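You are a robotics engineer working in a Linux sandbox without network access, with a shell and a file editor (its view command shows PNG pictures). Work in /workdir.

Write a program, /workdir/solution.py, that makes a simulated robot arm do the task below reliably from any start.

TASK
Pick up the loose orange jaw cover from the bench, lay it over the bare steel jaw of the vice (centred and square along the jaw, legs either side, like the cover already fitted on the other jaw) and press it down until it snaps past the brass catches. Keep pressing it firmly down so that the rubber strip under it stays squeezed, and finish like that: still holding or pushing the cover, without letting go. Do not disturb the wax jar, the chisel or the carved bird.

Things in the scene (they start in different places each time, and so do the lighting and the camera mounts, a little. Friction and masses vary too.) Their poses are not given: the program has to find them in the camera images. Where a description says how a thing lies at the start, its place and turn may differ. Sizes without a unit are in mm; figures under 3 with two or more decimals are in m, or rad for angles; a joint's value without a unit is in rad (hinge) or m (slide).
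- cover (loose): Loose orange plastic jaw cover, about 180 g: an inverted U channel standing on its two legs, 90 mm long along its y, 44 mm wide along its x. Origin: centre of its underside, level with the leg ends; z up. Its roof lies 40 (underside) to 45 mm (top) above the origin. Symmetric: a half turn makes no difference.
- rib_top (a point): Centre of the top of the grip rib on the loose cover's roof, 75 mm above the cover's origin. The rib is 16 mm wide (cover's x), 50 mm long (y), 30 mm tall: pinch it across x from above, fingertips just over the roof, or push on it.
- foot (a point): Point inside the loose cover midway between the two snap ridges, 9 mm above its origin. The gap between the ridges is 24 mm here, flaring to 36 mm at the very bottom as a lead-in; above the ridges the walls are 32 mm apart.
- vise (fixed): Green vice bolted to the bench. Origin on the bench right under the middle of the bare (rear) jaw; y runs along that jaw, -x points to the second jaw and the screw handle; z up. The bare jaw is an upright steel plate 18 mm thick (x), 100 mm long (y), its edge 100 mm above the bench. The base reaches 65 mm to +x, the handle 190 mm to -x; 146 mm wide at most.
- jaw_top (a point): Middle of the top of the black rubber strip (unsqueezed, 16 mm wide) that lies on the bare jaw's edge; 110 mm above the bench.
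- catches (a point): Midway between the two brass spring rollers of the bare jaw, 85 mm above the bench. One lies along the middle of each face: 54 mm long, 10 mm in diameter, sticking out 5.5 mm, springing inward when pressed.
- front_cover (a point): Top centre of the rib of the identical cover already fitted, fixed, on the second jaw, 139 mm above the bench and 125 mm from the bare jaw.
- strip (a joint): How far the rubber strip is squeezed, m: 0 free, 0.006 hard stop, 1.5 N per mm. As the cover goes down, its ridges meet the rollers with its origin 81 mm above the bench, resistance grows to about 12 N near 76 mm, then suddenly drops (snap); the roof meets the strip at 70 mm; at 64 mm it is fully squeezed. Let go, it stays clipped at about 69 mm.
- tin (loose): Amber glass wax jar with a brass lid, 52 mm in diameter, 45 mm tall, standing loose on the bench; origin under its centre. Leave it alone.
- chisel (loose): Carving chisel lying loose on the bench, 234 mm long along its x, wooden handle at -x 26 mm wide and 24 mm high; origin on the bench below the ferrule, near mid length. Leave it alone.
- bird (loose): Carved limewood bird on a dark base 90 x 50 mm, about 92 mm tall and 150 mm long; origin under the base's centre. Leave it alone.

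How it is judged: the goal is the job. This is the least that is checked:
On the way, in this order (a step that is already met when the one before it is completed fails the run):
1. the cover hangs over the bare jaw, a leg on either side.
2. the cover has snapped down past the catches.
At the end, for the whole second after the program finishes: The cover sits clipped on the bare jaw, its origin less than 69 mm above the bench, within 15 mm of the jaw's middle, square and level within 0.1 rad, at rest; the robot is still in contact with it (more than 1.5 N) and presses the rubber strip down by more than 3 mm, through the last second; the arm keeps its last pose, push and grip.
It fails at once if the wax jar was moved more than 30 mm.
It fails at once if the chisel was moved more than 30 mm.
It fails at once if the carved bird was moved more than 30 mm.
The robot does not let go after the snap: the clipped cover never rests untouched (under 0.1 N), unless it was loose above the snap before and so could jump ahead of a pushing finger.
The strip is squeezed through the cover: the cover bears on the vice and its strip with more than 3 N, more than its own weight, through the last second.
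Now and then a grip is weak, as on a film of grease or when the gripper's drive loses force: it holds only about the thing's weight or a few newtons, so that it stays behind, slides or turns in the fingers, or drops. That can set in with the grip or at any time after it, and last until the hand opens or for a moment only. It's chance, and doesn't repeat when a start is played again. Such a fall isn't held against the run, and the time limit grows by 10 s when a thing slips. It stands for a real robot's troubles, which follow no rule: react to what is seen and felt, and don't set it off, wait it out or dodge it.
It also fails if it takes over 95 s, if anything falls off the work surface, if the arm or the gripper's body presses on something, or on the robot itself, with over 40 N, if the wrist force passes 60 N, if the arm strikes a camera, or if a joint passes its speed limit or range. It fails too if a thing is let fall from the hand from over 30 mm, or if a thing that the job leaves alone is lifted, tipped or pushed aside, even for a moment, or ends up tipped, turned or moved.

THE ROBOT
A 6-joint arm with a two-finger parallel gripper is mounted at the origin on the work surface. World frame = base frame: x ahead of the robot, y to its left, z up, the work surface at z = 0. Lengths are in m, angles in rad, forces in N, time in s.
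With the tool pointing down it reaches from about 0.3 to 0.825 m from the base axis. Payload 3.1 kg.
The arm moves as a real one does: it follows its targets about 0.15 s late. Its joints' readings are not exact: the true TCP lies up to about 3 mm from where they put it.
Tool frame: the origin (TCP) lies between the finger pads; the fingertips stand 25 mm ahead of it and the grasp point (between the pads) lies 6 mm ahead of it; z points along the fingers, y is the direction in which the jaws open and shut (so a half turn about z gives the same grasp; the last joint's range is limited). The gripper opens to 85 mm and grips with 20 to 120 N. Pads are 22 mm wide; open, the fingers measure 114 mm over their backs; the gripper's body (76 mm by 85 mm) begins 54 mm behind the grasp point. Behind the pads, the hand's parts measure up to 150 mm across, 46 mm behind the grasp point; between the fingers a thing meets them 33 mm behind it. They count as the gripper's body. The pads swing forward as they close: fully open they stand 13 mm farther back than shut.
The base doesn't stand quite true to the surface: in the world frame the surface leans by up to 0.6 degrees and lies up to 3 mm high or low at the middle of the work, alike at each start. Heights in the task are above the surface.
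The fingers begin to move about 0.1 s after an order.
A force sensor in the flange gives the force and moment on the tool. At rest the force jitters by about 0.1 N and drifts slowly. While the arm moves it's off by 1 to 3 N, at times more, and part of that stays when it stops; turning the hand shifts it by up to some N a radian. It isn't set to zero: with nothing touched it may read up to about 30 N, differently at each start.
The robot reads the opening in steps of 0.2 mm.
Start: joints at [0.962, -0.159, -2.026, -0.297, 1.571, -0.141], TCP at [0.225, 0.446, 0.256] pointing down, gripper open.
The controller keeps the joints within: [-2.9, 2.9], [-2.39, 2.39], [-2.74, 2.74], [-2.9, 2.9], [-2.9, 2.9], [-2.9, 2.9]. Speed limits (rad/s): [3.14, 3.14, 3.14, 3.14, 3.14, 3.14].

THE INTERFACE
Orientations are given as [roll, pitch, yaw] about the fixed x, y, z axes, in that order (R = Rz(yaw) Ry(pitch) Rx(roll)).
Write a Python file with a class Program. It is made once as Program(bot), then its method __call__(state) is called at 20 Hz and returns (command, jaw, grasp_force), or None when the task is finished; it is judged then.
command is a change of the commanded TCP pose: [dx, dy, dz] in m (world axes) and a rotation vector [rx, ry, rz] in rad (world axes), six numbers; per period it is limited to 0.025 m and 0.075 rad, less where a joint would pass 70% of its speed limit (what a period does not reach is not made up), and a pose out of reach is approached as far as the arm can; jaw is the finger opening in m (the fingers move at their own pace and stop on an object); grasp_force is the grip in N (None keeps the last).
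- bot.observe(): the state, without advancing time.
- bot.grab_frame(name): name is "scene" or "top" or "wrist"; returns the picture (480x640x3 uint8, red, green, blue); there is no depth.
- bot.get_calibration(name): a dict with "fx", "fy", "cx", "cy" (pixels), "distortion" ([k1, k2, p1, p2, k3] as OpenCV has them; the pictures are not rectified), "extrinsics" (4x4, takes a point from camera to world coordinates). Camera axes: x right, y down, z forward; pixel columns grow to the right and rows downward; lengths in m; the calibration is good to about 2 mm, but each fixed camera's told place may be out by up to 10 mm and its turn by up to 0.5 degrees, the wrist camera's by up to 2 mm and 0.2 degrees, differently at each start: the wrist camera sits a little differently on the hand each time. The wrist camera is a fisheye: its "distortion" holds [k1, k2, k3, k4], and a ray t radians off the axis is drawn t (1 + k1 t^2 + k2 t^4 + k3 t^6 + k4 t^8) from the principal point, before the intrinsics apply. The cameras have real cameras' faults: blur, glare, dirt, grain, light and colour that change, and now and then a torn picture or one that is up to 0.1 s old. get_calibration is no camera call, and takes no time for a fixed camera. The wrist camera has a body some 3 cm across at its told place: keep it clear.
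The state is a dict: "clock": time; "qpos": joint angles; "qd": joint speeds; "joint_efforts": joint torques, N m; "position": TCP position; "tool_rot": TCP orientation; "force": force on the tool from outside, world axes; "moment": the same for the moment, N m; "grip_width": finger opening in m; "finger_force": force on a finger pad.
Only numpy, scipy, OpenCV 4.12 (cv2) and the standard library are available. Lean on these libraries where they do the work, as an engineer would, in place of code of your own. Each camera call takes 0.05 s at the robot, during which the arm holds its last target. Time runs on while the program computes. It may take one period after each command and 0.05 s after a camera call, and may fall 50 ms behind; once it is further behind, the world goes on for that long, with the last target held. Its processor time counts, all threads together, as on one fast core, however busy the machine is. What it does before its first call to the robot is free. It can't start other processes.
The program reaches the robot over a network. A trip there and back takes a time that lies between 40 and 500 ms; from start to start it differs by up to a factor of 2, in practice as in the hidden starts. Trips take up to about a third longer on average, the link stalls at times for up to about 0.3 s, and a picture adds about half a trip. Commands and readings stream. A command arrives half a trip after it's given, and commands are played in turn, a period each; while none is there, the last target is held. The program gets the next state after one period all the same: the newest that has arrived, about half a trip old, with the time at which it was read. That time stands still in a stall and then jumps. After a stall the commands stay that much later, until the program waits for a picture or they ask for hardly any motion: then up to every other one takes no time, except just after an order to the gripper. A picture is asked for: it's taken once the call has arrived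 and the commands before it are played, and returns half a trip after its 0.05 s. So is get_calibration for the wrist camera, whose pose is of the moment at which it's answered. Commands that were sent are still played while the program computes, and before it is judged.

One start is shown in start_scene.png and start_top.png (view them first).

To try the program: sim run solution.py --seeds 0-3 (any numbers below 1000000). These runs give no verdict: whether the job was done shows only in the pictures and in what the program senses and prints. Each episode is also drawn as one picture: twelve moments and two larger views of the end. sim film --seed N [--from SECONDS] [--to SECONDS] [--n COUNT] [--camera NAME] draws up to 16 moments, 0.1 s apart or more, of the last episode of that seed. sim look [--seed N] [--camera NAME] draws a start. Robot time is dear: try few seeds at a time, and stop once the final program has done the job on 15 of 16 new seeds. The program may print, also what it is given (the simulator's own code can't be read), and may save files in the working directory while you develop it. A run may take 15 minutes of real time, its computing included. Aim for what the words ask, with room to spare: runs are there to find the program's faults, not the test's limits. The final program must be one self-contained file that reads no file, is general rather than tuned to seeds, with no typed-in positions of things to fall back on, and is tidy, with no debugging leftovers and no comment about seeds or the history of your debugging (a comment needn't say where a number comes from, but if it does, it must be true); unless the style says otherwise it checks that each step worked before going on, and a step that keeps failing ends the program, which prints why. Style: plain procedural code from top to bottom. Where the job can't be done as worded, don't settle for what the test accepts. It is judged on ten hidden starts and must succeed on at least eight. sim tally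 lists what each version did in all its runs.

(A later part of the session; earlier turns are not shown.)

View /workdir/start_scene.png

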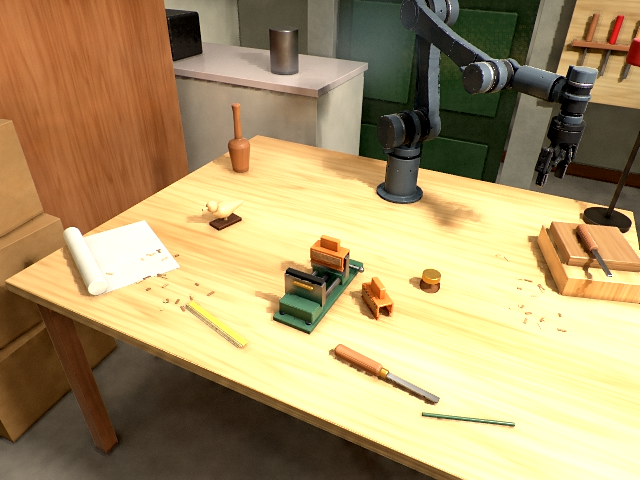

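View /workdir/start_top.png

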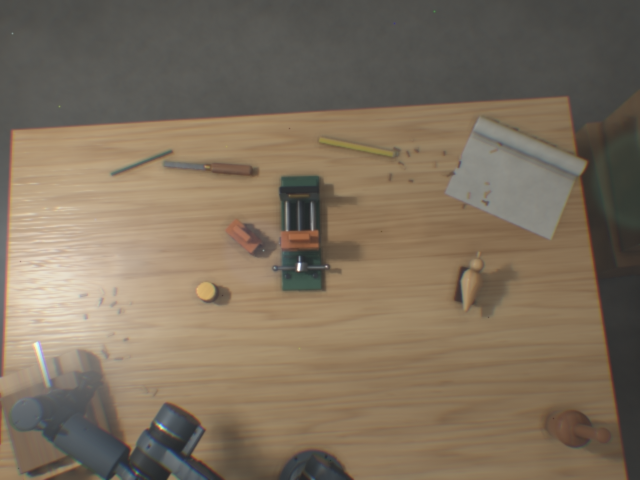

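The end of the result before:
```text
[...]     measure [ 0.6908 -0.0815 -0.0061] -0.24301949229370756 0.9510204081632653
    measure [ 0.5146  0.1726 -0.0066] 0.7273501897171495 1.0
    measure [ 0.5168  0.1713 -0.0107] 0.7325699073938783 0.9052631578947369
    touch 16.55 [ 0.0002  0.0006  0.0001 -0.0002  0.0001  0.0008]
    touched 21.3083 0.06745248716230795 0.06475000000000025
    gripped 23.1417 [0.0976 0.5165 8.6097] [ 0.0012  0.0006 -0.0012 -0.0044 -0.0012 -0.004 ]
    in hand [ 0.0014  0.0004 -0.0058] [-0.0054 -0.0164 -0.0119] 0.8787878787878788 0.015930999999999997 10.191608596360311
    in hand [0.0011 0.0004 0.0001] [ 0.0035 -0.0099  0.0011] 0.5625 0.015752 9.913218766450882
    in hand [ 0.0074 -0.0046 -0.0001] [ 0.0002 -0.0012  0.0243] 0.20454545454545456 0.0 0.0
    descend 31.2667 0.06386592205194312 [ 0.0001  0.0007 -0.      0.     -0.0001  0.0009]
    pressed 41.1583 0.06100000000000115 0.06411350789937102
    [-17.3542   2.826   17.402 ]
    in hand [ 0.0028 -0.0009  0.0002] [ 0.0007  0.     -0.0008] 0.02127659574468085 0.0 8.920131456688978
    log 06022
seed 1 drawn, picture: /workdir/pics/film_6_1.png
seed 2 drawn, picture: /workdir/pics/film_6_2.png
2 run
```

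View /workdir/pics/film_6_1.png

View /workdir/pics/film_6_2.png

```bash
cd /workdir; cat > lg.py <<'E'
import pickle,sys,numpy as np
np.set_printoptions(precision=1,suppress=True,linewidth=200,floatmode='fixed')
pics,cal,mount,log=pickle.load(open(f'd/r_{sys.argv[1]}.pkl','rb'))
a,b,n=float(sys.argv[2]),float(sys.argv[3]),int(sys.argv[4])
L=[l for l in log if a<=l[0]['clock']<=b]; f0=L[0][0]['force']; m0=L[0][0]['moment']
for s,t in L[::n]: print('%.2f'%s['clock'],t[:3]*1000,(s['position']-t[:3])*1000,'F',s['force']-f0,'M',(s['moment']-m0)*10,'w %.1f ff %.0f'%(s['grip_width']*1000,s['finger_force']))
E
python3 lg.py 21767 18 24 4; echo; python3 lg.py 21767 29 42 4; echo; python3 lg.py 06022 20.5 30 3
cat > sh.py <<'E'
import pickle,sys,numpy as np,cv2
pics,cal,mount,log=pickle.load(open(f'd/r_{sys.argv[1]}.pkl','rb'))
ims=[]
for n,im,st in pics[int(sys.argv[2]):][:9]:
    im=im[...,::-1].copy(); cv2.putText(im,'%.1f'%st['clock'],(10,30),0,1,(255,255,255),2); ims.append(im)
while len(ims)%3: ims.append(ims[0]*0)
cv2.imwrite('m.png',np.vstack([np.hstack(ims[i:i+3]) for i in range(0,len(ims),3)]))
E
python3 sh.py 21767 3
```

View /workdir/m.png

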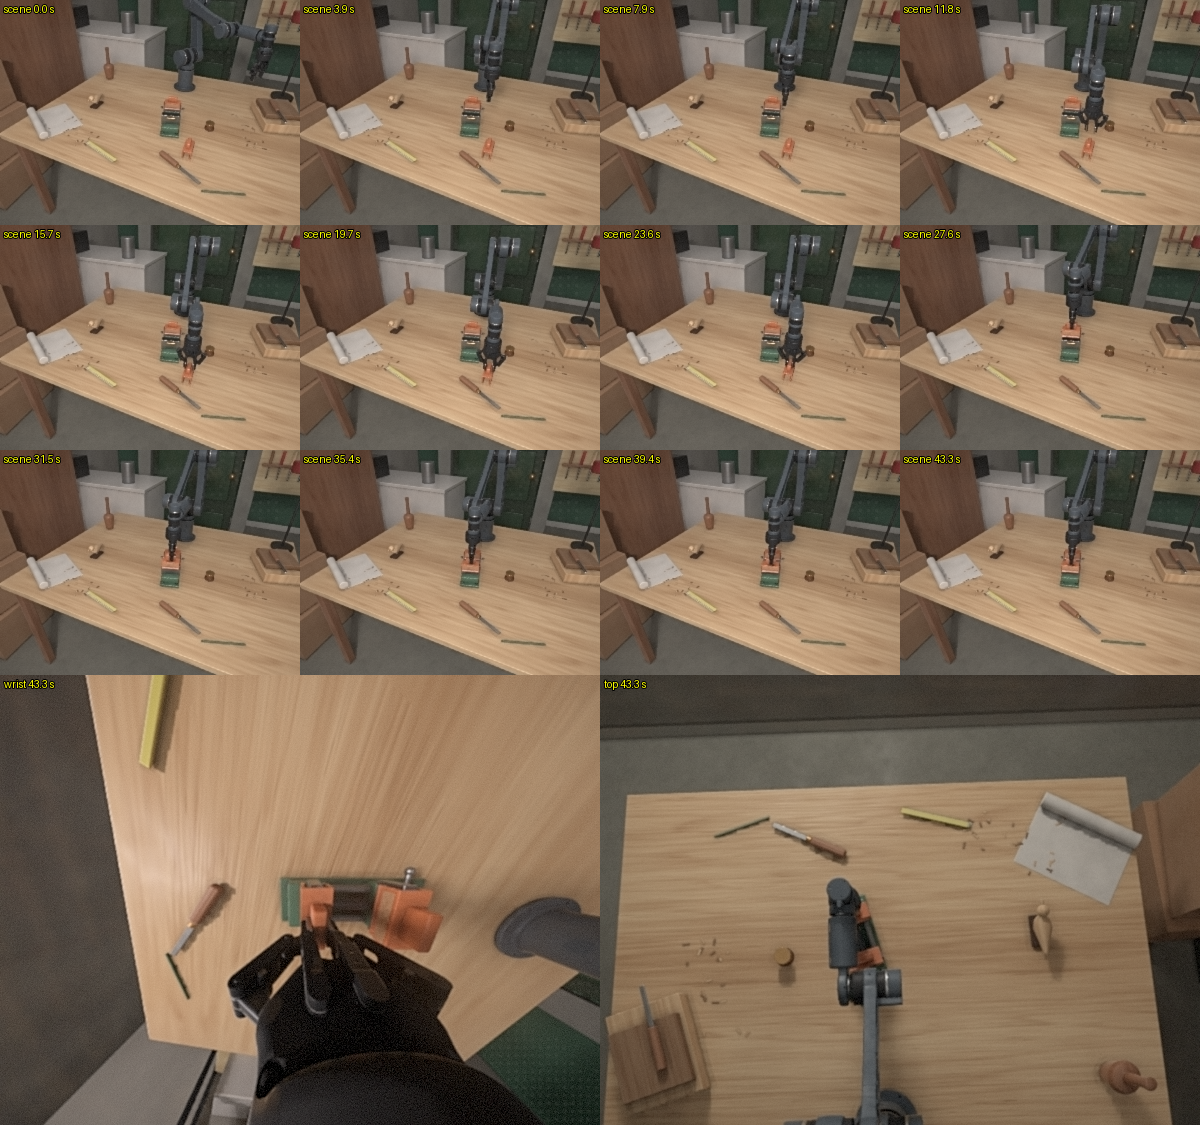

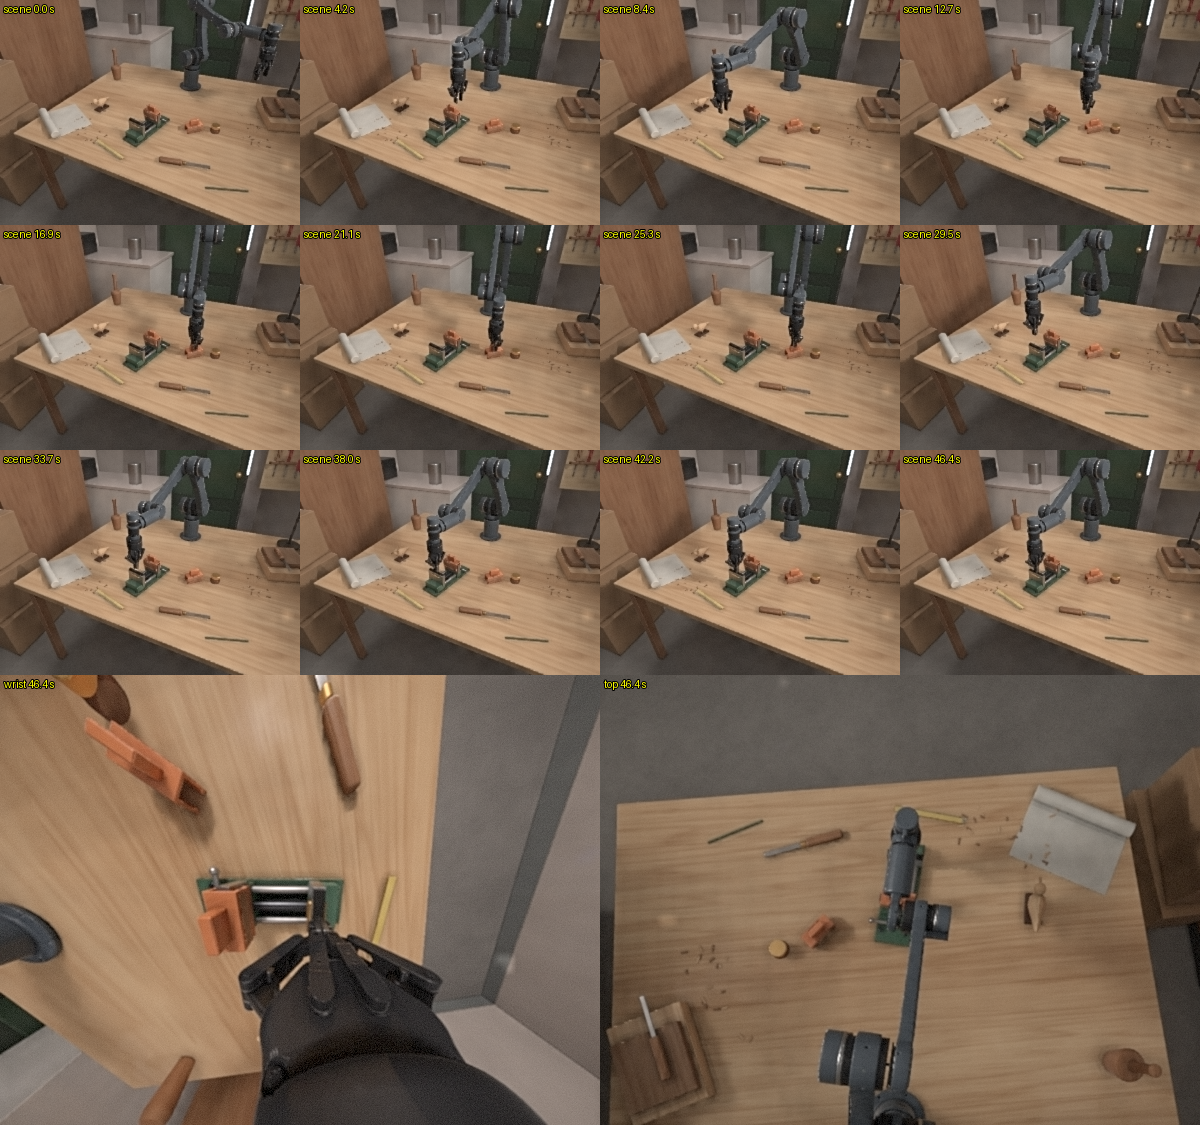

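```text
18.04 [667.6 214.4  69.3] [-0.1  0.4  1.8] F [0.0 0.0 0.0] M [0.0 0.0 0.0] w 30.1 ff 0
18.20 [667.6 214.4  68.7] [-0.1  0.4  2.0] F [ 0.4 -0.5  0.4] M [-0.1  0.0  0.1] w 30.1 ff 0
18.45 [667.6 214.4  68.1] [-0.1  0.4  1.8] F [-0.3 -0.5  0.4] M [-0.1 -0.0 -0.1] w 30.1 ff 0
18.62 [667.6 214.4  67.5] [-0.1  0.4  1.9] F [ 0.1 -0.9 -0.1] M [-0.1  0.1  0.1] w 30.1 ff 0
18.85 [667.6 214.4  66.9] [-0.1  0.4  1.9] F [ 0.9 -0.7  0.3] M [-0.2  0.0 -0.1] w 30.1 ff 0
19.05 [667.6 214.4  66.3] [-0.1  0.4  1.9] F [ 0.7 -0.8 -0.1] M [-0.0  0.0 -0.1] w 30.1 ff 0
19.25 [667.6 214.4  65.7] [-0.0  0.5  2.1] F [ 0.0 -1.7  1.7] M [-0.8  1.4 -0.2] w 30.1 ff 1
19.47 [667.6 214.4  65.1] [0.3 0.5 2.6] F [-0.7 -1.7  3.3] M [-1.2  2.6 -0.4] w 30.1 ff 2
19.64 [667.6 214.4  69.4] [ 0.6  0.5 -1.8] F [-1.5 -1.8  5.9] M [-1.5  3.9 -0.3] w 30.1 ff 3
19.87 [667.6 214.4  69.4] [ 0.9  0.5 -1.9] F [-2.1 -1.6  7.3] M [-1.6  5.0 -0.5] w 30.1 ff 4
20.06 [667.6 214.4  69.4] [ 1.0  0.6 -1.9] F [-2.6 -1.4  8.3] M [-1.6  5.3 -0.5] w 30.1 ff 4
20.27 [667.6 214.4  69.4] [ 1.0  0.5 -1.9] F [-0.9 -1.1  7.8] M [-1.0  2.6 -0.2] w 30.1 ff 4
20.45 [667.6 214.4  69.4] [ 0.9  0.5 -1.9] F [ 0.5 -0.7  8.2] M [-0.3  0.2 -0.2] w 30.1 ff 4
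20.62 [667.6 214.4  69.4] [ 0.9  0.5 -1.9] F [ 0.5 -1.0  8.0] M [-0.2 -0.1 -0.2] w 30.1 ff 4
20.87 [667.6 214.4  69.4] [ 1.0  1.4 -1.1] F [ 0.3 -0.7 12.6] M [0.0 1.1 0.2] w 15.0 ff 64
21.01 [667.6 214.4  69.4] [ 1.0  1.5 -1.1] F [ 0.5 -0.6 12.2] M [-0.7  0.2  0.1] w 15.0 ff 64
21.93 [667.6 214.4  72.3] [ 1.0  1.5 -4.0] F [ 0.7 -0.9 12.2] M [-0.8  0.2  0.2] w 15.0 ff 64
22.12 [667.6 214.4  86.5] [  1.0   1.5 -18.2] F [ 0.5 -0.7 12.4] M [-0.8  0.2  0.1] w 15.0 ff 64
22.29 [667.6 214.4  89.4] [  1.0   1.5 -21.1] F [ 0.8 -0.8 12.6] M [-0.8  0.3  0.1] w 15.0 ff 64
22.52 [667.6 214.4  89.4] [ -1.6   0.8 -20.7] F [ 1.0 -0.8  0.2] M [ 0.2 -2.0  0.2] w 15.0 ff 61
22.73 [667.6 214.4  89.4] [-3.2  0.6 -9.4] F [ 0.9 -0.8 -2.0] M [0.1 0.2 0.0] w 15.0 ff 61
22.92 [667.6 214.4  89.4] [-1.5  0.9 -2.6] F [ 0.7 -0.1 -2.1] M [-0.0 -0.1  0.1] w 15.0 ff 61
23.12 [667.6 214.4  89.4] [-0.8  1.1 -0.9] F [-0.1 -0.2 -2.1] M [-0.1  0.2  0.1] w 15.0 ff 61
23.33 [667.6 214.4  89.4] [-0.5  1.1 -0.2] F [ 0.2 -0.2 -1.8] M [-0.1  0.1 -0.1] w 15.0 ff 61
23.52 [667.6 214.4  89.4] [-0.4  1.1 -0.1] F [ 0.3 -0.2 -2.0] M [-0.0  0.1 -0.1] w 15.0 ff 61

29.02 [539.7  76.7 186.5] [-0.1  0.1  0.0] F [0.0 0.0 0.0] M [0.0 0.0 0.0] w 15.0 ff 61
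29.23 [539.7  76.7 182.5] [-0.1  0.2  4.0] F [-0.5  0.0 -0.1] M [ 0.1 -0.0 -0.1] w 15.0 ff 61
29.42 [539.7  76.7 178.5] [-0.1  0.6  8.0] F [-0.6 -0.1 -0.0] M [ 0.2  0.1 -0.1] w 15.0 ff 61
29.62 [539.7  76.7 174.5] [ 0.0  0.7 11.5] F [-0.5 -0.8  0.1] M [ 0.0  0.0 -0.1] w 15.0 ff 61
29.78 [539.7  76.7 170.5] [-0.2  0.7 12.4] F [-1.0 -0.4 -0.1] M [ 0.2  0.1 -0.1] w 15.0 ff 61
30.04 [539.7  76.7 166.5] [-0.2  0.7 11.3] F [-0.6 -0.7  0.4] M [-0.0  0.2 -0.2] w 15.0 ff 61
30.23 [539.7  76.7 162.5] [-0.2  0.7 11.8] F [-0.2  0.0 -0.4] M [ 0.0  0.2 -0.2] w 15.0 ff 61
30.43 [539.7  76.7 158.5] [-0.1  0.7 12.2] F [ 0.4 -0.1  0.0] M [-0.0  0.0  0.0] w 15.0 ff 61
30.61 [539.7  76.7 155.9] [-0.1  0.7 11.3] F [-0.4  0.2  0.5] M [ 0.1  0.1 -0.1] w 15.0 ff 61
30.83 [539.7  76.7 154.7] [-0.1  0.7  8.0] F [-0.1 -0.7  0.5] M [-0.0 -0.1 -0.1] w 15.0 ff 61
31.04 [539.7  76.7 153.5] [-0.1  0.7  5.0] F [-0.9 -0.8 -0.1] M [ 0.1  0.1 -0.0] w 15.0 ff 61
31.23 [539.7  76.7 152.3] [-0.1  0.7  3.8] F [-1.0 -0.4  0.1] M [ 0.0  0.1 -0.2] w 15.0 ff 61
31.42 [539.7  76.7 151.1] [-0.1  0.7  3.8] F [-0.4 -0.7  0.5] M [-0.0  0.0 -0.1] w 15.0 ff 61
31.58 [539.7  76.7 149.9] [-0.1  0.7  4.0] F [-1.0 -0.8  0.2] M [-0.1  0.1 -0.3] w 15.0 ff 61
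31.83 [539.7  76.7 148.7] [-0.1  0.5  3.7] F [-1.1 -0.0  0.4] M [ 0.0  0.2 -0.1] w 15.0 ff 61
32.02 [539.7  76.7 147.5] [-0.1  0.6  3.8] F [-0.8  0.2  0.1] M [ 0.2  0.1 -0.1] w 15.0 ff 61
32.23 [539.7  76.7 146.3] [-0.1  0.5  3.8] F [-2.1 -0.7  2.1] M [-0.3  2.7 -0.6] w 15.0 ff 61
32.39 [539.7  76.7 145.1] [0.2 0.5 4.6] F [-3.7 -0.8  5.1] M [-1.8  7.1 -1.0] w 15.0 ff 62
32.64 [539.7  76.7 143.9] [0.6 0.5 5.0] F [-3.8 -0.6  8.3] M [-1.7  7.0 -1.3] w 15.0 ff 62
32.84 [539.7  76.7 142.7] [1.0 0.5 5.5] F [-4.9 -0.8 10.1] M [-1.6  8.3 -1.4] w 15.0 ff 63
33.03 [539.7  76.7 141.5] [1.0 0.4 5.6] F [-4.3 -1.6  9.4] M [-2.5  7.6 -1.2] w 15.0 ff 63
33.19 [539.7  76.7 140.3] [0.2 0.4 4.5] F [-1.1 -1.2  3.0] M [-2.0  0.6 -1.1] w 15.0 ff 61
33.42 [539.7  76.7 139.1] [-0.9  0.6  2.1] F [ 3.8  0.2 -7.0] M [  0.3 -10.0  -0.8] w 15.0 ff 59
33.62 [539.7  76.7 137.9] [-0.6  0.8  2.9] F [ 2.2  0.1 -6.5] M [ 0.5 -7.4 -0.8] w 15.0 ff 59
33.77 [539.7  76.7 137.1] [-0.3  0.9  3.3] F [ 2.1  0.2 -5.8] M [ 0.6 -5.8 -0.6] w 15.0 ff 59
33.96 [539.7  76.7 136.8] [0.0 0.9 3.2] F [-1.4 -0.4 -1.4] M [ 0.2  1.7 -0.1] w 15.0 ff 60
34.22 [539.7  76.7 136.5] [0.2 0.7 2.2] F [-0.7 -0.6  0.3] M [-0.1 -0.4  0.0] w 15.0 ff 60
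34.43 [539.7  76.7 136.2] [0.2 0.7 1.5] F [-0.5 -0.3  2.0] M [ 0.4 -0.3 -0.1] w 15.0 ff 60
34.62 [539.7  76.7 135.9] [0.2 0.7 1.4] F [-0.2 -0.0  3.1] M [ 0.3 -1.4  0.1] w 15.0 ff 61
34.83 [539.7  76.7 135.6] [0.2 0.7 1.3] F [ 0.4 -0.2  3.0] M [ 0.2 -2.3  0.4] w 15.0 ff 61
35.03 [539.7  76.7 135.3] [0.1 0.7 1.3] F [0.5 0.0 3.6] M [ 0.1 -2.9  0.4] w 15.0 ff 61
35.24 [539.7  76.7 135.0] [0.1 0.6 1.2] F [0.6 0.3 4.4] M [-0.1 -3.1  0.4] w 15.0 ff 61
35.39 [539.7  76.7 134.7] [0.0 0.6 1.2] F [0.8 0.3 4.4] M [-0.3 -3.3  0.5] w 15.0 ff 61
35.60 [539.7  76.7 134.4] [0.0 0.6 1.2] F [0.8 0.1 5.1] M [-0.5 -3.5  0.4] w 15.0 ff 61
35.82 [539.7  76.7 134.1] [0.0 0.6 1.2] F [0.6 0.1 5.3] M [-0.5 -3.9  0.5] w 15.0 ff 61
36.04 [539.7  76.7 133.8] [0.0 0.6 1.1] F [0.6 0.4 6.1] M [-0.9 -4.1  0.5] w 15.0 ff 61
36.21 [539.7  76.7 133.5] [0.0 0.6 1.1] F [1.2 0.1 6.2] M [-0.8 -4.3  0.4] w 15.0 ff 61
36.42 [539.7  76.7 133.2] [0.0 0.6 1.1] F [1.3 0.4 7.0] M [-0.7 -4.4  0.4] w 15.0 ff 61
36.63 [539.7  76.7 132.9] [0.0 0.6 1.1] F [0.9 0.5 6.9] M [-0.8 -4.8  0.5] w 15.0 ff 61
36.80 [539.7  76.7 132.6] [0.0 0.6 1.2] F [0.9 0.1 7.2] M [-0.7 -4.3  0.3] w 15.0 ff 61
37.04 [539.7  76.7 132.3] [0.0 0.7 1.2] F [ 0.8 -0.2  7.8] M [-0.6 -3.5  0.3] w 15.0 ff 61
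37.21 [539.7  76.7 132.0] [0.0 0.7 1.3] F [0.9 0.0 7.9] M [-0.7 -3.1  0.3] w 15.0 ff 62
37.43 [539.7  76.7 131.7] [0.1 0.7 1.3] F [0.2 0.1 8.3] M [-0.6 -2.3  0.2] w 15.0 ff 62
37.63 [539.7  76.7 131.4] [0.1 0.7 1.4] F [0.3 0.1 8.6] M [-0.6 -1.4  0.2] w 15.0 ff 62
37.81 [539.7  76.7 131.1] [0.1 0.7 1.6] F [-1.4 -0.2 10.7] M [-1.5  2.2  0.1] w 15.0 ff 62
38.02 [539.7  76.7 130.8] [0.1 0.7 1.8] F [-4.0 -0.5 13.0] M [-1.8  7.2 -0.0] w 15.0 ff 63
38.23 [539.7  76.7 130.6] [0.1 0.7 2.0] F [-6.4 -0.6 15.3] M [-2.5 12.8  0.1] w 15.0 ff 63
38.42 [539.7  76.7 130.6] [0.2 0.7 1.9] F [-8.8 -1.4 17.9] M [-3.0 17.7  0.1] w 15.0 ff 63
38.62 [539.7  76.7 130.6] [0.2 0.7 1.9] F [-11.5  -1.6  20.4] M [-3.7 22.7  0.1] w 15.0 ff 64
38.81 [539.7  76.7 130.6] [0.2 0.7 1.9] F [-12.4  -1.9  21.4] M [-4.0 24.8  0.1] w 15.0 ff 64
39.02 [539.7  76.7 130.6] [0.2 0.8 1.9] F [-12.3  -1.7  21.5] M [-3.9 24.7 -0.0] w 15.0 ff 64
39.21 [539.7  76.7 130.6] [0.2 0.7 1.9] F [-12.4  -1.6  21.5] M [-4.0 24.8  0.0] w 15.0 ff 64
39.41 [539.7  76.7 130.6] [0.2 0.7 1.9] F [-12.5  -1.6  21.7] M [-4.1 24.7 -0.0] w 15.0 ff 64
39.62 [539.7  76.7 130.6] [0.2 0.8 1.9] F [-12.5  -1.6  21.8] M [-3.9 24.7  0.1] w 15.0 ff 64
39.83 [539.7  76.7 130.6] [0.2 0.8 1.9] F [-12.4  -1.8  21.7] M [-4.0 24.7 -0.0] w 15.0 ff 64
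40.01 [539.7  76.7 130.6] [0.2 0.8 1.9] F [-12.7  -1.6  21.5] M [-3.9 24.8  0.0] w 15.0 ff 64
40.24 [539.7  76.7 130.6] [0.2 0.7 1.9] F [-12.3  -1.7  21.3] M [-4.0 24.8  0.0] w 15.0 ff 64
40.44 [539.7  76.7 130.6] [0.2 0.8 1.9] F [-12.8  -1.4  21.6] M [-4.0 24.8  0.2] w 15.0 ff 64
40.62 [539.7  76.7 130.6] [0.2 0.7 1.9] F [-12.4  -1.4  21.7] M [-4.0 24.7 -0.0] w 15.0 ff 64
40.83 [539.7  76.7 130.6] [0.2 0.7 1.9] F [-12.6  -1.3  21.4] M [-3.9 24.8 -0.1] w 15.0 ff 64
41.00 [539.7  76.7 130.6] [0.2 0.7 1.9] F [-12.4  -1.5  21.6] M [-3.9 24.8  0.1] w 15.0 ff 64
41.23 [539.7  76.7 130.6] [0.2 0.7 1.9] F [-12.4  -1.5  21.6] M [-3.9 24.8 -0.1] w 15.0 ff 64

20.52 [516.8 171.3  67.0] [0.1 0.6 2.3] F [0.0 0.0 0.0] M [0.0 0.0 0.0] w 30.1 ff 0
20.70 [516.8 171.3  66.6] [0.1 0.6 2.2] F [ 0.3  0.4 -0.0] M [ 0.2  0.2 -0.0] w 30.1 ff 0
20.87 [516.8 171.3  66.1] [0.1 0.6 2.1] F [ 0.2 -0.3  0.0] M [0.2 0.0 0.2] w 30.1 ff 0
20.96 [516.8 171.3  65.7] [0.1 0.6 2.3] F [0.4 0.1 0.3] M [0.4 0.0 0.2] w 30.1 ff 0
21.07 [516.8 171.3  65.2] [0.1 0.6 2.4] F [0.2 0.8 0.2] M [ 0.3 -0.1  0.3] w 30.1 ff 0
21.31 [516.8 171.3  64.8] [0.5 0.7 2.7] F [-1.8  0.3  4.2] M [-1.1  4.2  0.2] w 30.1 ff 2
21.38 [516.8 171.3  68.6] [ 0.6  0.7 -1.2] F [-2.0  0.5  5.3] M [-1.4  5.1 -0.0] w 30.1 ff 3
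21.61 [516.8 171.3  69.3] [ 1.1  0.7 -1.9] F [-3.1 -0.0  8.5] M [-1.8  7.4 -0.1] w 30.1 ff 4
21.77 [516.8 171.3  69.3] [ 1.4  0.8 -1.9] F [-3.6 -0.3 10.8] M [-2.0  8.8 -0.1] w 30.1 ff 5
21.82 [516.8 171.3  69.3] [ 1.4  0.8 -1.9] F [-3.5 -0.1 11.4] M [-2.0  9.3 -0.2] w 30.1 ff 6
22.07 [516.8 171.3  69.3] [ 1.6  0.8 -1.9] F [-3.9 -1.0 12.7] M [-2.4 10.1 -0.3] w 30.1 ff 6
22.19 [516.8 171.3  69.3] [ 1.2  0.7 -1.9] F [2.1 1.0 5.6] M [ 1.0 -3.8  0.3] w 30.1 ff 3
22.29 [516.8 171.3  69.3] [ 0.9  0.6 -1.9] F [2.5 1.2 5.7] M [ 0.8 -3.9  0.2] w 30.1 ff 3
22.50 [516.8 171.3  69.3] [ 0.8  0.6 -1.9] F [2.3 0.4 5.4] M [ 0.9 -4.0  0.1] w 30.1 ff 3
22.61 [516.8 171.3  69.3] [ 0.7  0.3 -1.8] F [-3.2 -4.0 12.0] M [-7.4  7.9  0.1] w 27.6 ff 6
22.77 [516.8 171.3  69.3] [ 1.2  0.6 -1.1] F [-0.5  0.0 11.2] M [-0.7  3.5 -0.5] w 15.0 ff 62
22.95 [516.8 171.3  69.3] [ 1.2  0.6 -1.2] F [1.3 0.9 8.7] M [0.3 0.0 0.1] w 15.8 ff 22
23.06 [516.8 171.3  69.3] [ 1.2  0.6 -1.2] F [0.9 0.4 9.0] M [ 0.1 -0.4  0.0] w 15.9 ff 11
23.93 [516.8 171.3  75.4] [ 1.2  0.6 -7.3] F [0.8 0.5 8.9] M [ 0.1 -0.4  0.1] w 15.9 ff 10
24.04 [516.8 171.3  86.3] [  1.2   0.6 -18.2] F [0.6 0.6 8.9] M [-0.1 -0.5  0.1] w 15.9 ff 10
24.23 [516.8 171.3  89.3] [  1.2   0.6 -21.2] F [1.2 0.5 9.0] M [ 0.1 -0.3  0.0] w 15.9 ff 10
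24.38 [516.8 171.3  89.3] [  0.8   0.7 -21.1] F [2.4 0.8 5.7] M [ 1.5 -3.9  0.1] w 15.9 ff 8
24.50 [516.8 171.3  89.3] [ -1.8   0.5 -20.1] F [ 0.6 -0.1 -1.5] M [ 0.4 -0.3  0.0] w 15.9 ff 5
24.68 [516.8 171.3  89.3] [-2.6 -0.0 -9.2] F [-0.0 -0.0 -1.9] M [-0.4  0.9  0.1] w 15.8 ff 10
24.82 [516.8 171.3  89.3] [-0.8 -0.1 -2.5] F [-0.4  0.0 -0.8] M [-0.2  0.5  0.1] w 15.8 ff 10
24.98 [516.8 171.3  89.3] [-0.3 -0.2 -1.0] F [ 0.1 -0.3 -0.9] M [0.1 0.7 0.2] w 15.8 ff 10
25.06 [516.8 171.3  89.3] [-0.1 -0.2 -0.7] F [-0.0 -0.1 -1.4] M [-0.1  0.6  0.1] w 15.8 ff 10
25.26 [516.8 171.3  89.3] [ 0.2 -0.3 -0.2] F [ 0.3  0.2 -1.5] M [-0.1  0.8  0.1] w 15.8 ff 10
26.07 [516.8 171.3  93.0] [ 0.3  0.1 -3.8] F [ 0.1 -0.4 -1.4] M [-0.4  0.2 -0.1] w 15.6 ff 10
26.21 [516.8 171.3 111.7] [  0.3   0.1 -22.4] F [ 0.3 -0.4 -1.0] M [-0.1  0.2 -0.0] w 15.6 ff 10
26.37 [516.8 171.3 141.2] [  0.3   0.1 -51.9] F [-0.0 -0.3 -1.6] M [-0.3  0.1 -0.0] w 15.6 ff 10
26.52 [516.8 171.3 173.6] [  0.2   0.0 -84.4] F [ 0.6 -0.3 -1.6] M [ 0.1 -0.5  0.1] w 15.6 ff 10
26.63 [516.8 171.3 200.3] [  -0.2   -0.0 -108.5] F [ 0.1 -0.2 -1.6] M [ 0.3  0.0 -0.0] w 15.6 ff 10
26.75 [516.8 171.3 214.0] [   0.7    0.1 -117.1] F [ 0.1 -0.6 -0.6] M [-0.0  0.4  0.0] w 15.2 ff 10
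26.91 [518.4 169.0 215.0] [  -1.8    2.1 -109.8] F [ 0.1  0.3 -1.7] M [0.1 0.2 0.1] w 1.1 ff 0
27.14 [526.6 157.2 215.0] [ -9.0  14.1 -67.7] F [ 0.2  0.5 -1.4] M [-0.1  0.2  0.0] w 0.0 ff 0
27.27 [541.1 136.3 215.0] [-23.2  35.1 -41.5] F [ 0.2  0.8 -0.6] M [0.1 0.3 0.2] w 0.0 ff 0
27.42 [560.7 107.9 215.0] [-42.8  63.5 -15.4] F [-0.7  0.2  0.1] M [0.1 0.0 0.1] w 0.0 ff 0
27.52 [583.9  74.4 215.0] [-66.1  96.9  -4.1] F [ 0.3 -0.1  0.1] M [0.3 0.2 0.2] w 0.0 ff 0
27.67 [608.7  38.5 215.0] [-91.1 133.0  -0.6] F [ 0.5  0.6 -0.3] M [0.3 0.1 0.1] w 0.0 ff 0
27.89 [633.2   3.1 215.0] [-104.2  153.6    2.6] F [-0.2  0.7  0.7] M [0.6 0.4 0.2] w 0.0 ff 0
28.02 [655.4 -29.0 215.0] [-113.6  166.6    1.4] F [ 0.5  0.9 -0.1] M [0.6 0.4 0.0] w 0.0 ff 0
28.18 [673.5 -55.1 215.0] [-109.6  160.8    1.0] F [-0.5  0.0  0.5] M [1.0 0.5 0.0] w 0.0 ff 0
28.33 [686.0 -73.1 215.0] [-98.8 145.4   1.0] F [-0.0 -0.6  0.2] M [ 1.2  0.8 -0.0] w 0.0 ff 0
28.43 [691.9 -81.6 215.0] [-88.3 130.2   1.0] F [1.2 0.1 0.0] M [ 1.7  0.8 -0.0] w 0.0 ff 0
28.55 [692.3 -82.2 211.8] [-69.5 103.1   4.1] F [0.7 0.5 1.1] M [2.0 0.6 0.0] w 0.0 ff 0
28.79 [692.3 -82.2 198.4] [-33.9  49.4  17.2] F [1.6 0.0 0.7] M [ 2.6  0.5 -0.2] w 0.0 ff 0
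28.88 [692.3 -82.2 185.0] [-23.2  30.4  30.5] F [ 0.5 -0.0 -0.8] M [ 2.8  0.6 -0.2] w 0.0 ff 0
29.09 [692.3 -82.2 181.9] [-6.8  1.7 33.4] F [ 0.5 -2.3 -0.4] M [ 2.7  0.3 -0.3] w 0.0 ff 0
29.24 [692.3 -82.2 181.9] [-1.6 -2.6 33.1] F [-0.3 -1.8  1.1] M [ 3.3  0.2 -0.3] w 0.0 ff 0
29.34 [692.3 -82.2 181.9] [-1.2 -2.2 29.9] F [ 0.2 -0.7 -0.1] M [ 3.3  0.8 -0.2] w 0.0 ff 0
29.53 [692.3 -82.2 181.9] [ 1.1 -2.4 17.2] F [ 1.2 -0.9  0.4] M [ 3.4  0.5 -0.3] w 0.0 ff 0
29.63 [692.3 -82.2 181.9] [ 0.3 -1.7  7.1] F [ 0.5 -2.4 -0.2] M [ 3.4  0.4 -0.5] w 0.0 ff 0
29.80 [692.3 -82.2 181.9] [ 0.3 -0.2  1.2] F [ 0.2 -1.5  0.4] M [ 3.3  0.4 -0.3] w 0.0 ff 0
30.00 [692.3 -82.2 181.9] [0.3 0.5 0.5] F [-0.2 -1.7  0.7] M [ 3.6  0.4 -0.3] w 0.0 ff 0
```

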